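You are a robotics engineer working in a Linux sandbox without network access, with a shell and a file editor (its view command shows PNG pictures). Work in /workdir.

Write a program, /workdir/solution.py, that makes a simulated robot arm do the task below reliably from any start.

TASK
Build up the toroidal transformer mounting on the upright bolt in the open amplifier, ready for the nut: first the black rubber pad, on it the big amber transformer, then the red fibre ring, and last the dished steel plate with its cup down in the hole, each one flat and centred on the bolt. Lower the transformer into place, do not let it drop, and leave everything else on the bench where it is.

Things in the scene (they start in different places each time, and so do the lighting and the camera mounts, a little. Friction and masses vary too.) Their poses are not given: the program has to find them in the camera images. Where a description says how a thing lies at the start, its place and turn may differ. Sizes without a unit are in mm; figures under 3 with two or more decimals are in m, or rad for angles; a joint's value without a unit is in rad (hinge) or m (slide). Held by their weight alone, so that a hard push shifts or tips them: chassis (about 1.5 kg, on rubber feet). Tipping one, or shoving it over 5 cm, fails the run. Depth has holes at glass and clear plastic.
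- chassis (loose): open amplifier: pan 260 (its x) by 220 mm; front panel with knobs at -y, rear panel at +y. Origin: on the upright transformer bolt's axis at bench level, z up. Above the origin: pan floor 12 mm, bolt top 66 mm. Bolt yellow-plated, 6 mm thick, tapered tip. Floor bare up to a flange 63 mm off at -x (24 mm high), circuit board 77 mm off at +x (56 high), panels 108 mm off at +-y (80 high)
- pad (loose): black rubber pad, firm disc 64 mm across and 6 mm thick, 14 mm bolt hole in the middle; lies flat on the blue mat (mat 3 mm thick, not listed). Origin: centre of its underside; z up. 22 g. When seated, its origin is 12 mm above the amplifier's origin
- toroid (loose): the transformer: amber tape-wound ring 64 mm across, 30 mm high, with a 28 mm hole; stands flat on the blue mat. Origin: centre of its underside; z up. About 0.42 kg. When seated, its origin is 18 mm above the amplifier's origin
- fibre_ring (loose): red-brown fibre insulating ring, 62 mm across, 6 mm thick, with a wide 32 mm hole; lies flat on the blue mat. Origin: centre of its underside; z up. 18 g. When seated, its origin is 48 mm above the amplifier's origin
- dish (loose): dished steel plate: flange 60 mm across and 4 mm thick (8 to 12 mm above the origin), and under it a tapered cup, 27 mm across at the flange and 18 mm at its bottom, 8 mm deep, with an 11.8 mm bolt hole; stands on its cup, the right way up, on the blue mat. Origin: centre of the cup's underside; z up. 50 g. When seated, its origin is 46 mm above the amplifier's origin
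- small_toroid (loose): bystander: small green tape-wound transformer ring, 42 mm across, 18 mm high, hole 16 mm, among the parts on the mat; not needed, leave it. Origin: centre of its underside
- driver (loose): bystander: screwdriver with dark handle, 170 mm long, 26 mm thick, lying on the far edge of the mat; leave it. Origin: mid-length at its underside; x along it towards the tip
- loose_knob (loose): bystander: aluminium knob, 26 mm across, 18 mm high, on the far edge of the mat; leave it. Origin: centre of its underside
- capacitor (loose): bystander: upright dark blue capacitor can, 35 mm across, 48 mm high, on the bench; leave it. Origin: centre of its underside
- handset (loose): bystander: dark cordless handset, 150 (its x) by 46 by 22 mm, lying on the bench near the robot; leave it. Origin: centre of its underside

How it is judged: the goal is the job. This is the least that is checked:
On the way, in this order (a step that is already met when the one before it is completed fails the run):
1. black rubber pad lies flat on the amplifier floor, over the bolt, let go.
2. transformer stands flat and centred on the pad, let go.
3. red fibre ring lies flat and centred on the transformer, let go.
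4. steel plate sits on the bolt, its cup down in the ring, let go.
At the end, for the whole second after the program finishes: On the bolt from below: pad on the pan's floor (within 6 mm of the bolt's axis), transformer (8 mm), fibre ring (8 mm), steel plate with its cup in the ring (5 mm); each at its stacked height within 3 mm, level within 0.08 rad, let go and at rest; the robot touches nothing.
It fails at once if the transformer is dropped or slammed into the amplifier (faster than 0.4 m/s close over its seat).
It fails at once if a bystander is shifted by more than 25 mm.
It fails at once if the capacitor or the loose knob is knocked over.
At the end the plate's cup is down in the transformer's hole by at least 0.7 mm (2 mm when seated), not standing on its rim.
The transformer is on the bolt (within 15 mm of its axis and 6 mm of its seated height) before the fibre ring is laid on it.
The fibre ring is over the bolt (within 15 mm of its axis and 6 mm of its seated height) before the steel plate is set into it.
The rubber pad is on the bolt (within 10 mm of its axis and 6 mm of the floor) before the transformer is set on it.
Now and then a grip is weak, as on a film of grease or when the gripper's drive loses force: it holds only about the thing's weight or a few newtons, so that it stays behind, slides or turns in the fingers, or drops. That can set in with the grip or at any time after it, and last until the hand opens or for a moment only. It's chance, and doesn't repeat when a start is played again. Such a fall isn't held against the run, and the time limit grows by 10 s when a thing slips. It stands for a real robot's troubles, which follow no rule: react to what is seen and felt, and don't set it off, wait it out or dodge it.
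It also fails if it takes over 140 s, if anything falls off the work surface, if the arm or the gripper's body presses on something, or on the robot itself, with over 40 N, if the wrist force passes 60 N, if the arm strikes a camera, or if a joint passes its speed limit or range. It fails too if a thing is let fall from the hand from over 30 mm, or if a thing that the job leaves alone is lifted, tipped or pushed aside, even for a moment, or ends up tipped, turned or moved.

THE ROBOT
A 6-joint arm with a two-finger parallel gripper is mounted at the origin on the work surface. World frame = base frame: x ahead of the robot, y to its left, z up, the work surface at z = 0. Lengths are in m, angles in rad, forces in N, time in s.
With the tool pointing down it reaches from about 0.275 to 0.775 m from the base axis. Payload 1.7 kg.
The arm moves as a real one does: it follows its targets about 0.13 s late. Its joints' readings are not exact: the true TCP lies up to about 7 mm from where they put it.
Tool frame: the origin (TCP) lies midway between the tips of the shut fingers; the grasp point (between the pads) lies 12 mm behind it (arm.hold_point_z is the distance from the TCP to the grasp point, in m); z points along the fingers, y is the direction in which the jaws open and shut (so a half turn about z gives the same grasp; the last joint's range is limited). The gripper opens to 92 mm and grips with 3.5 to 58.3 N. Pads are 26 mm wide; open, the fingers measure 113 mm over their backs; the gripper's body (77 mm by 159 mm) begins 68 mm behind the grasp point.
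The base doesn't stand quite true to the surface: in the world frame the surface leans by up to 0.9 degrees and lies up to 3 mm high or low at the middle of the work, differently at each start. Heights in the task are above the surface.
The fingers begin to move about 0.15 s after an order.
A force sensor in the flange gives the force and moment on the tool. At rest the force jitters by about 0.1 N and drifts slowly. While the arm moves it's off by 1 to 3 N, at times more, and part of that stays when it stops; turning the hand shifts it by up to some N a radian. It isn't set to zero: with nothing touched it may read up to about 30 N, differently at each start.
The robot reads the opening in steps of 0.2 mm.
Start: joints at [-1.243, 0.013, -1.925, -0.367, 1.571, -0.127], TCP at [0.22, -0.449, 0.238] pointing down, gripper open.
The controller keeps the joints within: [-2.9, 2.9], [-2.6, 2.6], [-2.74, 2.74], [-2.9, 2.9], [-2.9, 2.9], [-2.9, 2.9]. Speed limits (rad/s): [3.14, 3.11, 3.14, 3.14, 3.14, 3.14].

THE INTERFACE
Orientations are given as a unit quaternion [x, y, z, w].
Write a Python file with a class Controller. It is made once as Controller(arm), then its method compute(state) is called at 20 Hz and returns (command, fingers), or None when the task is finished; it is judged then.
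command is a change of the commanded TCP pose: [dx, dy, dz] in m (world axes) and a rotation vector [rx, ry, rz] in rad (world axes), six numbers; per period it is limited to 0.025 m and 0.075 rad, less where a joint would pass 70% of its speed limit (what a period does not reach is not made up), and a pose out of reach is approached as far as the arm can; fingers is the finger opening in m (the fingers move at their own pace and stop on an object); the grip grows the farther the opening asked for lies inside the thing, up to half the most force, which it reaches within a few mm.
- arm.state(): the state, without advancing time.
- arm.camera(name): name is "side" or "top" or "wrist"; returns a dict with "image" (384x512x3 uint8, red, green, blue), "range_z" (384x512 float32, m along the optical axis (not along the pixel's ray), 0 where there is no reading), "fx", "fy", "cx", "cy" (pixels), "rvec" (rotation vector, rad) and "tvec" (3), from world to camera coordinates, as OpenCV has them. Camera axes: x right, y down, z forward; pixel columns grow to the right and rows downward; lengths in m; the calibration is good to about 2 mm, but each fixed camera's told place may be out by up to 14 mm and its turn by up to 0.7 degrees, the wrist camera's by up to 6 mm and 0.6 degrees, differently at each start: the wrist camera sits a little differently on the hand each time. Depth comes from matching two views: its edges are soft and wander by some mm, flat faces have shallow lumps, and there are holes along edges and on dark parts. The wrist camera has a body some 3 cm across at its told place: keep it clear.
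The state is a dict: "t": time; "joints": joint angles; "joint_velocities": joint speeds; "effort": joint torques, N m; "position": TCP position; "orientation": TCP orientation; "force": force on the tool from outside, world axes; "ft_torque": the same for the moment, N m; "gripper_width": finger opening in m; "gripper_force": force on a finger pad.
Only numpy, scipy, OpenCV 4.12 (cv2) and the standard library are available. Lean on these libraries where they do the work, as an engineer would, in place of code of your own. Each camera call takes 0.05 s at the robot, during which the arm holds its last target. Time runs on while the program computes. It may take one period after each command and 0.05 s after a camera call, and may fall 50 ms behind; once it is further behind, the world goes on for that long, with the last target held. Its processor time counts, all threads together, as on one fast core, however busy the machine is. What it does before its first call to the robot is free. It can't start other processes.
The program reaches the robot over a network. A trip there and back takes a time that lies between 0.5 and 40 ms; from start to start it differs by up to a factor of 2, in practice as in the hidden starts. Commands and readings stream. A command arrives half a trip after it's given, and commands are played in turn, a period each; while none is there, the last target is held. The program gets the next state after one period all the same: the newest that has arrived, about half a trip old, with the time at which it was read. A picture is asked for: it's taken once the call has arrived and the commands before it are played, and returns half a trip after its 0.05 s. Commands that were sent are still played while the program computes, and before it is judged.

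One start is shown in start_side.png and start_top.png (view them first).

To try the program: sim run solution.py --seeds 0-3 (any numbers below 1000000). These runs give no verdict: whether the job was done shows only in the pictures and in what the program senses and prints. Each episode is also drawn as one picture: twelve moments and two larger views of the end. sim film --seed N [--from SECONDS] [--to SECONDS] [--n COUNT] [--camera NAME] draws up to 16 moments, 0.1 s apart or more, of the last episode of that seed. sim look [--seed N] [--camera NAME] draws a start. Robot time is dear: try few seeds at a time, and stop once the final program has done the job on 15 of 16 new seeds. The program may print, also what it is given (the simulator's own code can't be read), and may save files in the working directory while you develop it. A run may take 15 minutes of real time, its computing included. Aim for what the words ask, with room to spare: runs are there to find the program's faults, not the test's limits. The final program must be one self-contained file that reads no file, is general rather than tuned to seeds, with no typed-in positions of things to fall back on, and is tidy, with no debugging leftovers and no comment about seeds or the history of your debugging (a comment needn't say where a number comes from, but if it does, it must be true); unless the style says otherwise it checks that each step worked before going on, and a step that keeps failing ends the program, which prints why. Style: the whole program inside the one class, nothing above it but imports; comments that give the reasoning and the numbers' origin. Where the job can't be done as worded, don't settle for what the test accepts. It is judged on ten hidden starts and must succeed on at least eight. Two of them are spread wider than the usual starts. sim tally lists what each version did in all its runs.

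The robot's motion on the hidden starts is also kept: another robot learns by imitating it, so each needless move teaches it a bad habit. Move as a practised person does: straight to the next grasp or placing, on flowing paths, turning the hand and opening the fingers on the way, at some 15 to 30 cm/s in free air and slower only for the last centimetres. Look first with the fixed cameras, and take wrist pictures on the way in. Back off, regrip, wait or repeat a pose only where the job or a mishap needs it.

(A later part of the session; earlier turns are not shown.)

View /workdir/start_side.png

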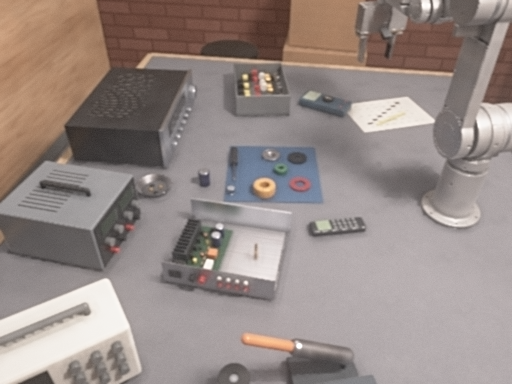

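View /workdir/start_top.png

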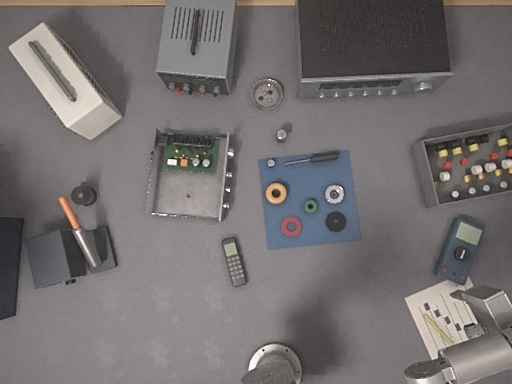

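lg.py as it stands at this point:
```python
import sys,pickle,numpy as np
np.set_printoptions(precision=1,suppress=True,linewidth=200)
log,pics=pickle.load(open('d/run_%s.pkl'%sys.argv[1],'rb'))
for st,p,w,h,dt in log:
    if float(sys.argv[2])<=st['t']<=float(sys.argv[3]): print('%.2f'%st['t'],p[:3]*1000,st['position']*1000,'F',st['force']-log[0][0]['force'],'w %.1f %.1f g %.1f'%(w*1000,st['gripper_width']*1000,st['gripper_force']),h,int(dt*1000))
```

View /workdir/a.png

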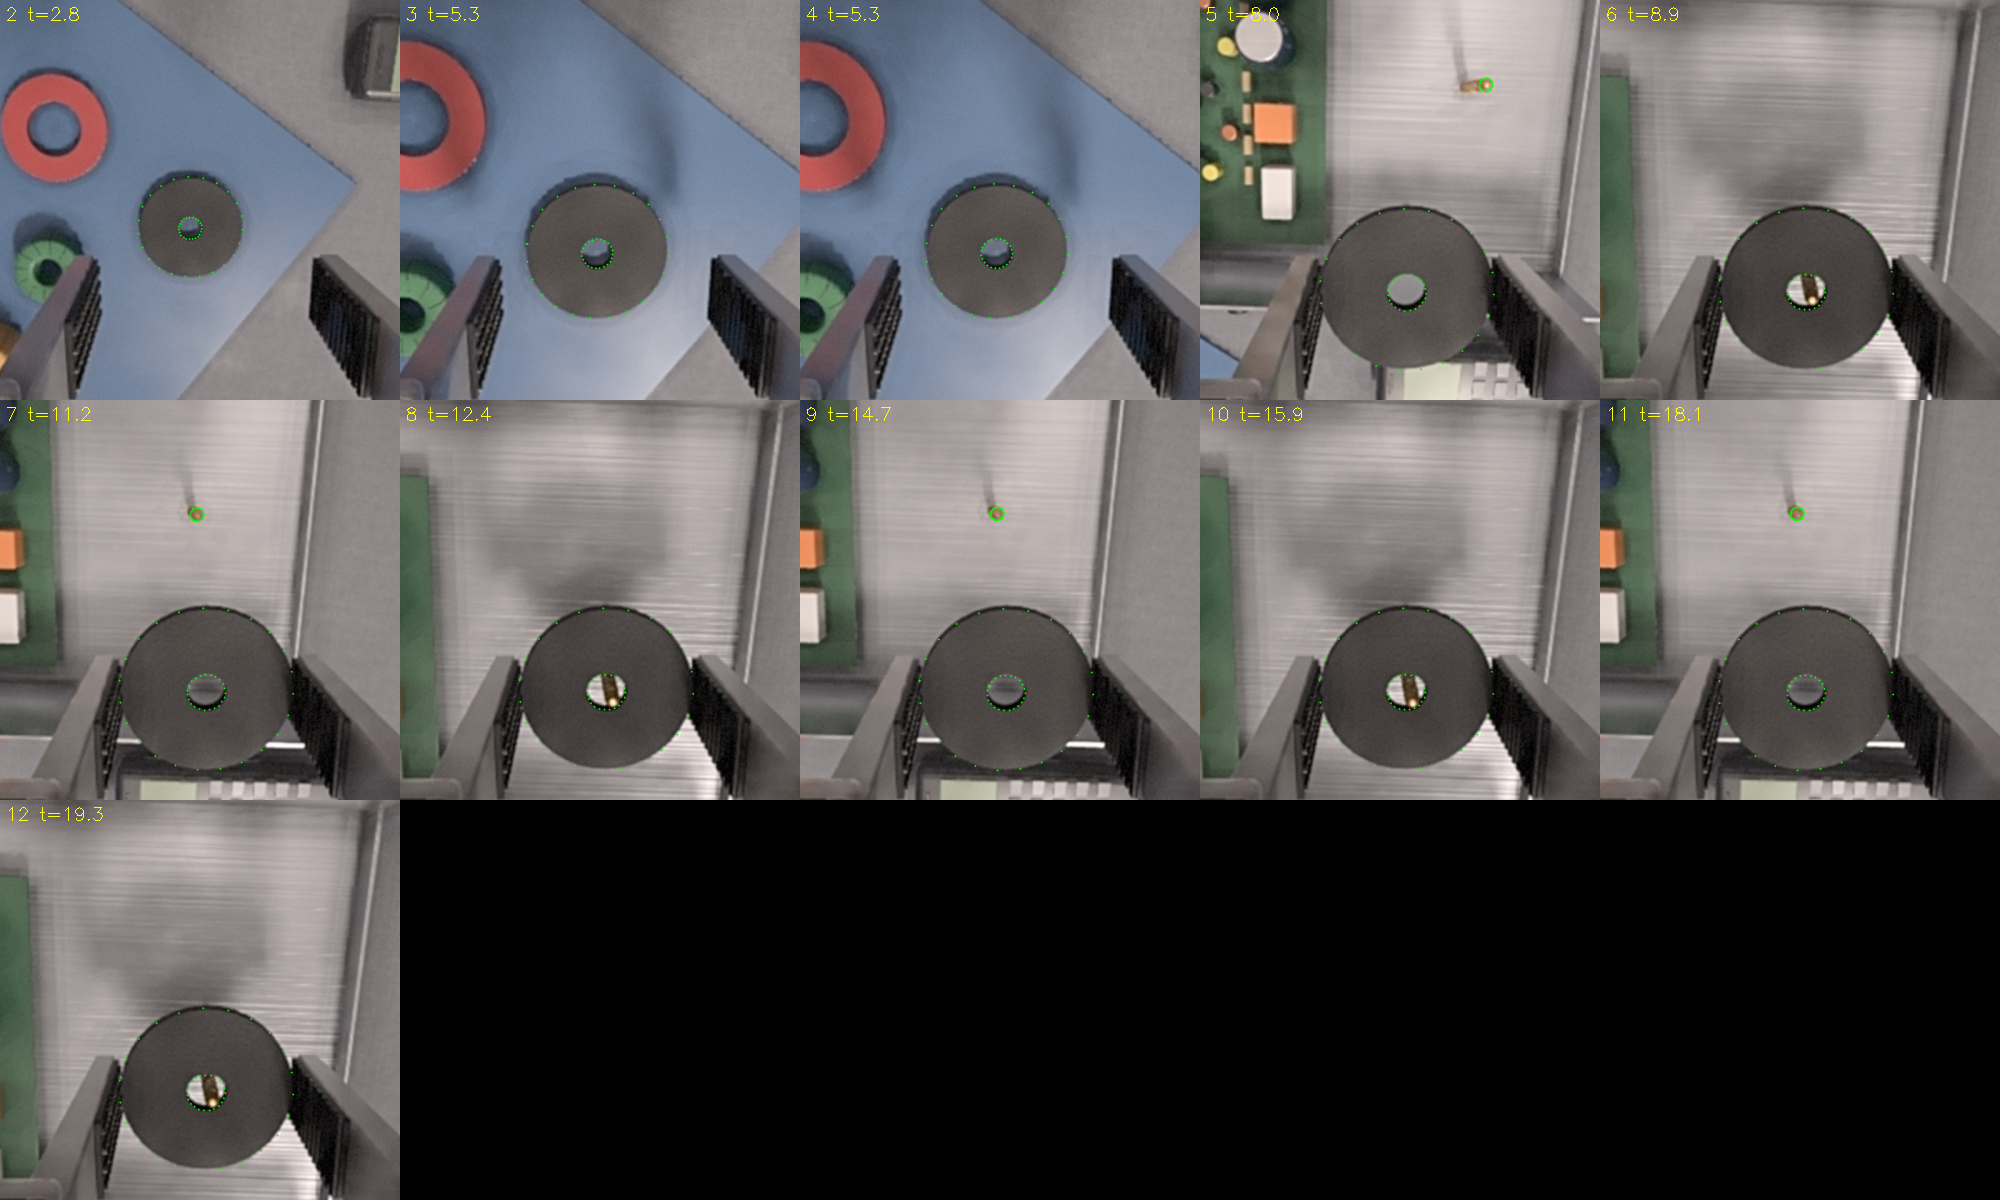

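```bash
cd /workdir; python3 lg.py 61976 2.5 10
```

```text
2.54 [535.5  61.8 129.9] [508.7  20.  159.5] F [ 0.  -0.6  0.2] w 78.0 78.0 g 0.0 None 0
2.59 [539.5  68.3 120. ] [516.1  31.1 155.7] F [ 0.5 -0.4  0.3] w 78.0 78.0 g 0.0 None 0
2.64 [542.5  73.1 109.7] [523.   41.8 150.4] F [ 1.6 -0.3  0.6] w 78.0 78.0 g 0.0 None 0
2.69 [544.7  76.6  99.3] [529.1  51.4 143.3] F [ 0.8 -0.3  0.4] w 78.0 78.0 g 0.0 None 0
2.74 [546.1  78.9  89.1] [534.2  59.7 134.7] F [ 1.5  0.8 -0.3] w 78.0 78.0 g 0.0 None 0
2.79 [545.4  79.9  80.3] [538.3  66.4 124.9] F [1.8 0.2 0.2] w 78.0 78.0 g 0.0 None 34
2.92 [544.   80.2  73.4] [543.3  77.1  97.2] F [ 2.6 -0.1 -1.3] w 78.0 78.0 g 0.0 None 0
2.98 [542.7  80.1  68. ] [542.9  78.3  90.5] F [ 1.1  0.1 -1.4] w 78.0 78.0 g 0.0 None 0
3.02 [541.7  80.   64.2] [544.3  79.   87.5] F [ 1.3 -0.8  0.1] w 78.0 78.0 g 0.0 None 0
3.08 [541.   79.9  58.4] [546.3  79.3  84.9] F [1.9 0.  1.1] w 78.0 78.0 g 0.0 None 0
3.12 [540.7  79.8  50.6] [546.3  79.4  80.2] F [ 1.7 -0.8  0. ] w 78.0 78.0 g 0.0 None 0
3.17 [540.5  79.8  43.3] [544.8  79.6  74.3] F [ 0.9 -0.3  0. ] w 78.0 78.0 g 0.0 None 0
3.23 [540.5  79.8  36.6] [543.3  79.8  68.7] F [ 1.1 -1.1  1.1] w 78.0 78.0 g 0.0 None 0
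3.27 [540.5  79.8  30.6] [542.8  79.9  63.2] F [ 1.  -0.1  1. ] w 78.0 78.0 g 0.0 None 0
3.33 [540.5  79.8  25.3] [542.7  80.   56.9] F [ 1.7 -0.9  0.3] w 78.0 78.0 g 0.0 None 0
3.38 [540.5  79.8  20.5] [542.5  80.   49.8] F [ 1.1 -0.6  0.1] w 78.0 78.0 g 0.0 None 0
3.42 [540.5  79.8  16.4] [542.1  80.   42.7] F [ 1.  -0.7  0.1] w 78.0 78.0 g 0.0 None 0
3.48 [540.6  79.8  12.8] [541.8  80.   36.1] F [ 1.2 -0.2 -0.1] w 78.0 78.0 g 0.0 None 0
3.52 [540.6  79.8  10. ] [541.5  80.   30.2] F [ 1.7 -0.1 -0.5] w 78.0 78.0 g 0.0 None 0
3.58 [540.6  79.8   7.7] [541.2  80.   24.9] F [ 1.2 -0.4 -0.2] w 78.0 78.0 g 0.0 None 0
3.62 [540.6  79.8   6.1] [540.7  80.1  20. ] F [ 1.2 -0.9 -0.6] w 78.0 78.0 g 0.0 None 0
3.67 [540.6  79.8   5.2] [540.1  80.1  15.5] F [0.7 0.  0. ] w 78.0 78.0 g 0.0 None 0
3.73 [540.6  79.8   4.9] [539.5  80.1  11.7] F [ 0.7 -0.6 -0.4] w 78.0 78.0 g 0.0 None 0
3.77 [540.6  79.8   4.5] [539.3  80.1   8.8] F [ 1.2 -0.9  0.1] w 78.0 78.0 g 0.0 None 0
3.83 [540.6  79.8   4.4] [539.5  80.1   7. ] F [ 1.4 -0.7 -0. ] w 78.0 78.0 g 0.0 None 0
3.88 [540.6  79.8   4.4] [539.8  80.2   6. ] F [ 1.2 -0.6 -0. ] w 62.0 78.0 g 0.0 None 0
3.92 [540.6  79.8   4.4] [540.1  80.2   5.6] F [ 0.8 -0.2  0. ] w 62.0 78.0 g 0.0 None 0
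3.98 [540.6  79.8   4.4] [540.4  80.2   5.5] F [ 1.  -0.4  0.2] w 62.0 78.0 g 0.0 None 0
4.03 [540.6  79.8   4.4] [540.6  80.2   5.6] F [0.8 0.1 0.3] w 62.0 78.0 g 0.0 None 0
4.08 [540.6  79.8   4.4] [540.7  80.2   5.6] F [0.7 0.1 0.3] w 62.0 77.0 g 0.0 None 0
4.12 [540.6  79.8   4.4] [540.7  80.2   5.6] F [ 0.8 -0.   0.3] w 62.0 69.1 g 0.0 None 0
4.17 [540.6  79.8   4.4] [540.7  80.2   5.5] F [0.6 0.2 0.5] w 62.0 64.5 g 1.5 None 0
4.22 [540.6  79.8   4.4] [540.8  80.2   5.5] F [-0.8 -0.4  3.9] w 62.0 63.0 g 8.2 None 0
4.28 [540.6  79.8   4.4] [541.   80.2   5.6] F [-0.2 -0.4  3.4] w 62.0 62.5 g 10.2 None 0
4.33 [541.1  80.2   7.7] [541.1  80.2   5.7] F [-0.9 -0.4  3.2] w 62.0 62.2 g 10.8 pad 2
4.38 [541.1  80.2  11.7] [541.4  80.2   5.9] F [-2.9 -0.7  7.5] w 62.0 62.2 g 6.7 pad 0
4.42 [541.1  80.2  17.7] [541.5  80.2   6.1] F [-3.7 -0.8  7.5] w 62.0 62.0 g 7.2 pad 0
4.47 [541.1  80.2  25.7] [541.5  80.2   6.1] F [-3.1 -0.5  6.7] w 62.0 62.0 g 7.0 pad 0
4.53 [541.1  80.2  35.7] [541.1  80.2   6.5] F [ 1.7 -0.2  0.5] w 62.0 62.0 g 2.5 pad 0
4.58 [541.1  80.2  42.4] [540.3  80.2   8.5] F [ 1.2 -0.2 -2. ] w 62.0 62.0 g 0.0 None 0
4.62 [541.1  80.2  45.7] [539.9  80.2  13.4] F [ 1.4 -0.9 -1.5] w 62.0 62.0 g 0.0 None 0
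4.67 [541.1  80.2  45.7] [540.2  80.2  21.2] F [ 1.1 -0.5 -1. ] w 62.0 62.0 g 0.0 None 0
4.72 [541.1  80.2  45.7] [541.   80.2  30.4] F [ 1.  -0.2 -0.7] w 62.0 62.0 g 0.0 None 0
4.78 [541.1  80.2  45.7] [542.2  80.3  38.7] F [ 0.8 -1.2  0.8] w 62.0 62.0 g 0.0 None 0
4.83 [541.1  80.2  45.7] [543.   80.3  44.2] F [ 1.5 -0.3  0.3] w 62.0 62.0 g 0.0 None 0
4.88 [541.1  80.2  45.7] [543.1  80.3  46.3] F [ 1.1 -0.7  0. ] w 62.0 62.0 g 0.0 None 0
4.92 [541.1  80.2  45.7] [542.5  80.3  46.1] F [ 1.4 -0.  -0.8] w 62.0 62.0 g 0.0 None 0
4.97 [541.1  80.2  45.7] [541.7  80.2  45.4] F [ 0.9 -0.6 -1.1] w 78.0 62.0 g 0.0 None 0
5.03 [541.1  80.2  45.7] [541.2  80.   44.9] F [ 1.  -0.3 -0.5] w 78.0 62.0 g 0.0 None 0
5.08 [541.1  80.2  45.7] [540.9  79.8  44.7] F [ 1.5 -0.8 -0.2] w 78.0 62.0 g 0.0 None 0
5.12 [541.1  80.2  45.7] [540.8  79.8  44.6] F [ 0.9 -0.5 -0.2] w 78.0 62.0 g 0.0 None 0
5.17 [541.1  80.2  45.7] [540.7  79.7  44.6] F [ 1.  -0.7  0. ] w 78.0 63.0 g 0.0 None 0
5.22 [541.1  80.2  45.7] [540.7  79.7  44.5] F [ 1.2 -0.5  0.1] w 78.0 70.8 g 0.0 None 0
5.28 [541.2  80.2  43.7] [540.6  79.6  44.5] F [ 1.1 -0.7  0.1] w 78.0 75.5 g 0.0 None 87
5.49 [541.3  80.1  39.7] [540.5  79.6  44.3] F [ 1.4 -0.7  0.2] w 78.0 78.0 g 0.0 None 0
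5.54 [541.5  80.1  33.7] [540.5  79.6  44.3] F [ 1.3 -0.8 -0.3] w 78.0 78.0 g 0.0 None 0
5.59 [541.7  80.1  28. ] [540.5  79.6  44.3] F [ 0.8 -0.5  0.2] w 78.0 78.0 g 0.0 None 0
5.64 [541.9  80.   23. ] [540.9  79.6  43.7] F [ 0.9 -0.4  0.5] w 78.0 78.0 g 0.0 None 0
5.69 [541.9  80.1  18.5] [541.5  79.5  41.1] F [ 1.3 -0.7  1.3] w 78.0 78.0 g 0.0 None 0
5.74 [541.9  80.1  14.7] [541.3  79.5  35.7] F [ 1.6 -0.3  1.5] w 78.0 78.0 g 0.0 None 0
5.79 [541.9  80.1  11.5] [540.4  79.4  28.8] F [ 1.7 -0.9  0.3] w 78.0 78.0 g 0.0 None 0
5.84 [541.9  80.1   8.9] [539.7  79.3  22. ] F [ 2.1 -0.8 -0.3] w 78.0 78.0 g 0.0 None 0
5.89 [541.9  80.1   7. ] [539.4  79.3  16.5] F [ 1.3 -1.2 -0. ] w 78.0 78.0 g 0.0 None 0
5.94 [541.8  80.1   5.7] [539.5  79.3  12.3] F [ 1.7 -0.6 -0.4] w 78.0 78.0 g 0.0 None 0
5.99 [541.8  80.1   5.2] [539.8  79.3   9.3] F [ 1.5  0.6 -0. ] w 78.0 78.0 g 0.0 None 0
6.04 [541.8  80.1   4.8] [540.2  79.3   7.1] F [ 1.2 -0.4  0.1] w 78.0 78.0 g 0.0 None 0
6.09 [541.8  80.1   4.6] [540.5  79.3   5.6] F [ 1.5  0.1 -0.8] w 78.0 78.0 g 0.0 None 0
6.14 [541.8  80.1   4.6] [540.8  79.3   4.7] F [ 1.2 -0.2 -0.1] w 62.0 78.0 g 0.0 None 0
6.19 [541.8  80.1   4.6] [541.   79.3   4.2] F [ 1.4 -0.5 -0.2] w 62.0 78.0 g 0.0 None 0
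6.24 [541.8  80.1   4.6] [541.2  79.4   4.1] F [ 1.2 -0.3 -0.3] w 62.0 78.0 g 0.0 None 0
6.29 [541.8  80.1   4.6] [541.4  79.4   4.1] F [ 1.3 -0.6 -0.1] w 62.0 78.0 g 0.0 None 0
6.34 [541.8  80.1   4.6] [541.5  79.4   4.2] F [ 1.5 -0.2 -0.1] w 62.0 77.0 g 0.0 None 0
6.39 [541.8  80.1   4.6] [541.6  79.4   4.3] F [ 1.5 -0.5  0.1] w 62.0 69.1 g 0.0 None 0
6.44 [541.8  80.1   4.6] [541.6  79.4   4.3] F [ 1.3 -0.1 -0. ] w 62.0 64.5 g 3.0 None 0
6.49 [541.8  80.1   4.6] [541.6  79.4   4.3] F [ 1.5 -0.2 -0.1] w 62.0 63.0 g 17.1 None 0
6.54 [541.8  80.1   4.6] [541.6  79.4   4.3] F [ 1.3 -0.2  0.1] w 62.0 62.7 g 20.1 None 0
6.59 [541.6  79.4   6.3] [541.6  79.4   4.3] F [ 0.4 -0.2  1.8] w 62.0 62.5 g 20.8 pad 2
6.64 [541.6  79.4  10.3] [541.6  79.4   4.2] F [-0.2 -0.4  3.2] w 62.0 62.5 g 21.1 pad 0
6.69 [541.6  79.4  16.3] [541.7  79.4   4.2] F [-0.1 -0.2  3. ] w 62.0 62.5 g 21.2 pad 0
6.74 [541.6  79.4  24.3] [541.7  79.4   4.2] F [ 0.8 -0.   1.7] w 62.0 62.5 g 21.1 pad 0
6.79 [541.6  79.4  34.3] [541.1  79.4   4.5] F [ 1.  -0.3 -0.9] w 62.0 62.5 g 20.9 pad 0
6.84 [541.6  79.4  46.3] [540.5  79.3   6.9] F [ 1.1 -0.4 -2.1] w 62.0 62.5 g 20.9 pad 0
6.89 [541.3  78.3  60.2] [540.6  79.3  12.4] F [ 1.1 -0.6 -0.3] w 62.0 62.5 g 20.8 pad 0
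6.94 [540.2  75.1  73.8] [541.1  79.4  20.6] F [ 1.  -0.5 -1.1] w 62.0 62.5 g 20.8 pad 0
6.99 [538.4  69.5  85.8] [541.3  79.4  30.6] F [ 1.7 -0.5 -1.4] w 62.0 62.5 g 20.8 pad 0
7.04 [535.9  61.8  95.8] [541.3  79.2  42.3] F [ 1.1 -0.2 -0.4] w 62.0 62.5 g 20.8 pad 0
7.09 [532.6  51.8 104. ] [541.1  78.   55.5] F [ 0.6  1.  -0.6] w 62.0 62.5 g 20.8 pad 0
7.14 [528.7  39.9 110.1] [540.9  75.   69.6] F [1.2 1.  0.5] w 62.0 62.5 g 20.8 pad 0
7.19 [524.5  27.1 114.1] [540.2  69.9  82.8] F [1.5 1.1 0.4] w 62.0 62.5 g 20.8 pad 0
7.24 [520.2  14.  116.5] [538.4  62.6  94.2] F [ 2.2  1.  -0.8] w 62.0 62.5 g 20.8 pad 0
7.29 [515.8   0.8 117.5] [535.6  53.1 103.3] F [ 0.6  0.  -0.3] w 62.0 62.5 g 20.8 pad 0
7.34 [511.5 -12.5 117.6] [532.1  41.9 110. ] F [ 2.4 -0.1  0.5] w 62.0 62.5 g 20.8 pad 0
7.39 [507.1 -25.8 117.6] [527.9  29.6 114.5] F [1.1 0.6 1.3] w 62.0 62.5 g 20.8 pad 0
7.44 [502.8 -39.1 117.6] [523.6  16.6 117.2] F [ 0.9  0.9 -0.4] w 62.0 62.5 g 20.8 pad 0
7.49 [498.4 -52.4 117.6] [519.    3.3 118.3] F [1.1 1.  1.2] w 62.0 62.5 g 20.8 pad 0
7.54 [494.  -65.7 117.6] [513.9  -9.9 118.1] F [ 1.3  0.9 -0.7] w 62.0 62.5 g 20.8 pad 0
7.59 [489.7 -79.  117.6] [508.8 -23.2 117.4] F [ 1.2  0.2 -0.8] w 62.0 62.5 g 20.8 pad 0
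7.64 [485.3 -92.3 117.6] [504.2 -36.5 117. ] F [ 1.5 -0.2 -0.6] w 62.0 62.5 g 20.8 pad 0
7.69 [ 480.9 -105.6  117.6] [499.7 -49.8 116.8] F [ 1.1  0.4 -0.1] w 62.0 62.5 g 20.8 pad 0
7.74 [ 476.6 -118.9  117.6] [495.4 -63.1 116.8] F [ 1.2  0.5 -0. ] w 62.0 62.5 g 20.8 pad 0
7.79 [ 472.2 -132.2  117.6] [491.1 -76.4 116.8] F [ 1.4  0.4 -0.2] w 62.0 62.5 g 20.8 pad 0
7.84 [ 467.8 -145.5  117.5] [486.7 -89.8 116.9] F [ 1.8  0.2 -0. ] w 62.0 62.5 g 20.8 pad 0
7.89 [ 463.5 -158.7  116.7] [ 482.4 -103.1  116.9] F [ 2.1  0.6 -0.2] w 62.0 62.5 g 20.8 pad 0
7.94 [ 459.4 -171.2  115.2] [ 478.  -116.4  116.9] F [ 0.6 -0.   0.3] w 62.0 62.5 g 20.8 pad 0
7.99 [ 455.5 -182.5  112.3] [ 473.7 -129.7  116.9] F [ 0.4 -0.6 -0.7] w 62.0 62.5 g 20.8 pad 36
8.12 [ 451.9 -193.   108.2] [ 463.5 -162.6  117.1] F [ 0.1 -1.5  0. ] w 62.0 62.5 g 20.8 pad 0
8.18 [ 448.7 -202.3  102.9] [ 461.7 -168.8  117.4] F [ 0.9  0.2 -0.1] w 62.0 62.5 g 20.8 pad 0
8.22 [ 446.  -210.1   96.1] [ 459.9 -174.5  116.8] F [1.1 1.1 0.9] w 62.0 62.5 g 20.8 pad 0
8.28 [ 444.2 -215.3   88.1] [ 457.3 -182.4  114.7] F [1.8 0.6 0.7] w 62.0 62.5 g 20.9 pad 0
8.32 [ 443.3 -217.9   80.1] [ 454.1 -191.4  111. ] F [ 1.3 -1.8  1.1] w 62.0 62.5 g 20.8 pad 0
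8.38 [ 443.1 -218.4   73.8] [ 451.  -200.4  105.9] F [ 0.4 -1.1 -0.1] w 62.0 62.5 g 20.8 pad 0
8.43 [ 443.1 -218.4   69.5] [ 448.8 -208.3   99.8] F [ 1.3 -1.2  0.6] w 62.0 62.5 g 20.8 pad 0
8.47 [ 443.1 -218.4   67.3] [ 447.1 -214.1   92.5] F [ 0.9 -1.4  0.5] w 62.0 62.5 g 20.8 pad 0
8.53 [ 443.1 -218.4   65.5] [ 445.7 -217.2   84.6] F [ 0.8 -0.6 -0.8] w 62.0 62.5 g 20.8 pad 0
8.57 [ 443.1 -218.4   63.8] [ 444.5 -218.2   77.2] F [ 1.2 -1.2 -1.4] w 62.0 62.5 g 20.8 pad 0
8.62 [ 443.1 -218.4   62. ] [ 443.6 -218.2   71.5] F [ 0.9 -1.3 -1.3] w 62.0 62.5 g 20.8 pad 0
8.68 [ 443.1 -218.5   60.3] [ 443.3 -218.1   68. ] F [ 1.4 -0.6 -0.9] w 62.0 62.5 g 20.8 pad 0
8.72 [ 443.1 -218.5   56.6] [ 443.4 -218.2   66.1] F [ 1.6 -0.3 -0. ] w 62.0 62.5 g 20.8 pad 0
8.78 [ 443.1 -218.5   50.8] [ 443.8 -218.4   64.9] F [ 2.1 -0.4 -0.2] w 62.0 62.5 g 20.8 pad 0
8.82 [ 443.1 -218.5   44. ] [ 444.1 -218.6   63.6] F [ 1.1  0.  -0.3] w 62.0 62.5 g 20.8 pad 0
8.88 [ 443.1 -218.5   37.9] [ 444.4 -218.8   61.7] F [ 1.  -0.2 -0.2] w 62.0 62.5 g 20.8 pad 0
8.93 [ 443.1 -218.4   32.5] [ 444.7 -219.    58.4] F [ 1.  -0.5  1.2] w 62.0 62.5 g 20.8 pad 31
9.06 [ 443.  -218.3   27.8] [ 443.8 -218.4   42.8] F [ 0.4 -0.6 -0.4] w 62.0 62.5 g 20.8 pad 0
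9.11 [ 442.9 -218.2   23.6] [ 442.6 -217.7   38. ] F [ 0.8 -0.5 -1.2] w 62.0 62.5 g 20.8 pad 0
9.16 [ 442.9 -218.2   20.1] [ 442.6 -217.8   35.5] F [1.5 0.2 0. ] w 62.0 62.5 g 20.8 pad 0
9.21 [ 442.9 -218.1   17.2] [ 443.4 -218.4   33.1] F [ 0.8 -0.9  0.3] w 62.0 62.5 g 20.8 pad 0
9.26 [ 442.8 -218.1   14.8] [ 443.6 -218.6   29.5] F [ 1.3 -0.4  1. ] w 62.0 62.5 g 20.8 pad 0
9.31 [ 442.8 -218.1   13.1] [ 443.1 -218.3   24.9] F [ 1.1 -1.  -0.3] w 62.0 62.5 g 20.8 pad 0
9.36 [ 442.8 -218.1   12.1] [ 442.5 -217.9   20.4] F [ 1.9  0.4 -0.6] w 62.0 62.5 g 20.8 pad 0
9.41 [ 442.8 -218.1   11.9] [ 442.  -217.6   16.7] F [ 0.5 -0.6  0.1] w 62.0 62.5 g 20.8 pad 0
9.46 [ 442.8 -218.1   11.4] [ 441.7 -217.4   13.8] F [ 1.3 -0.8  0. ] w 62.0 62.5 g 20.8 pad 0
9.51 [ 442.8 -218.1   11.3] [ 441.5 -217.2   11.9] F [ 1.6 -0.4 -0.9] w 62.0 62.5 g 20.8 pad 0
9.56 [ 441.6 -217.3   13.2] [ 441.6 -217.3   11.2] F [-2.5  1.5  8.5] w 62.0 62.5 g 21.5 pad 0
9.61 [ 441.6 -217.3   13.2] [ 442.  -217.6   11.2] F [-1.6  1.   7. ] w 62.0 62.5 g 21.6 pad 0
9.66 [ 441.6 -217.3   13.2] [ 442.1 -217.6   11.2] F [-1.9  0.8  6.4] w 62.0 62.5 g 21.7 pad 0
9.71 [ 441.6 -217.3   13.2] [ 442.1 -217.6   11.2] F [-1.7  1.   5.5] w 62.0 62.5 g 21.6 pad 0
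9.76 [ 441.6 -217.3   13.2] [ 442.  -217.6   11.3] F [ 2.1 -1.4  2.2] w 62.0 62.5 g 21.3 pad 0
9.81 [ 441.6 -217.3   13.2] [ 441.8 -217.4   11.4] F [ 1.7 -1.3  1.6] w 62.0 62.5 g 21.1 pad 0
9.86 [ 441.6 -217.3   13.2] [ 441.6 -217.3   11.5] F [ 1.  -0.5  0.3] w 62.0 62.5 g 21.0 pad 0
9.91 [ 441.6 -217.3   13.2] [ 441.5 -217.2   11.6] F [ 1.1 -0.8  0.4] w 62.0 62.5 g 20.9 pad 0
9.96 [ 441.6 -217.3   15.2] [ 441.5 -217.3   11.9] F [ 1.2 -1.1  0.4] w 62.0 62.5 g 20.9 pad 2
```

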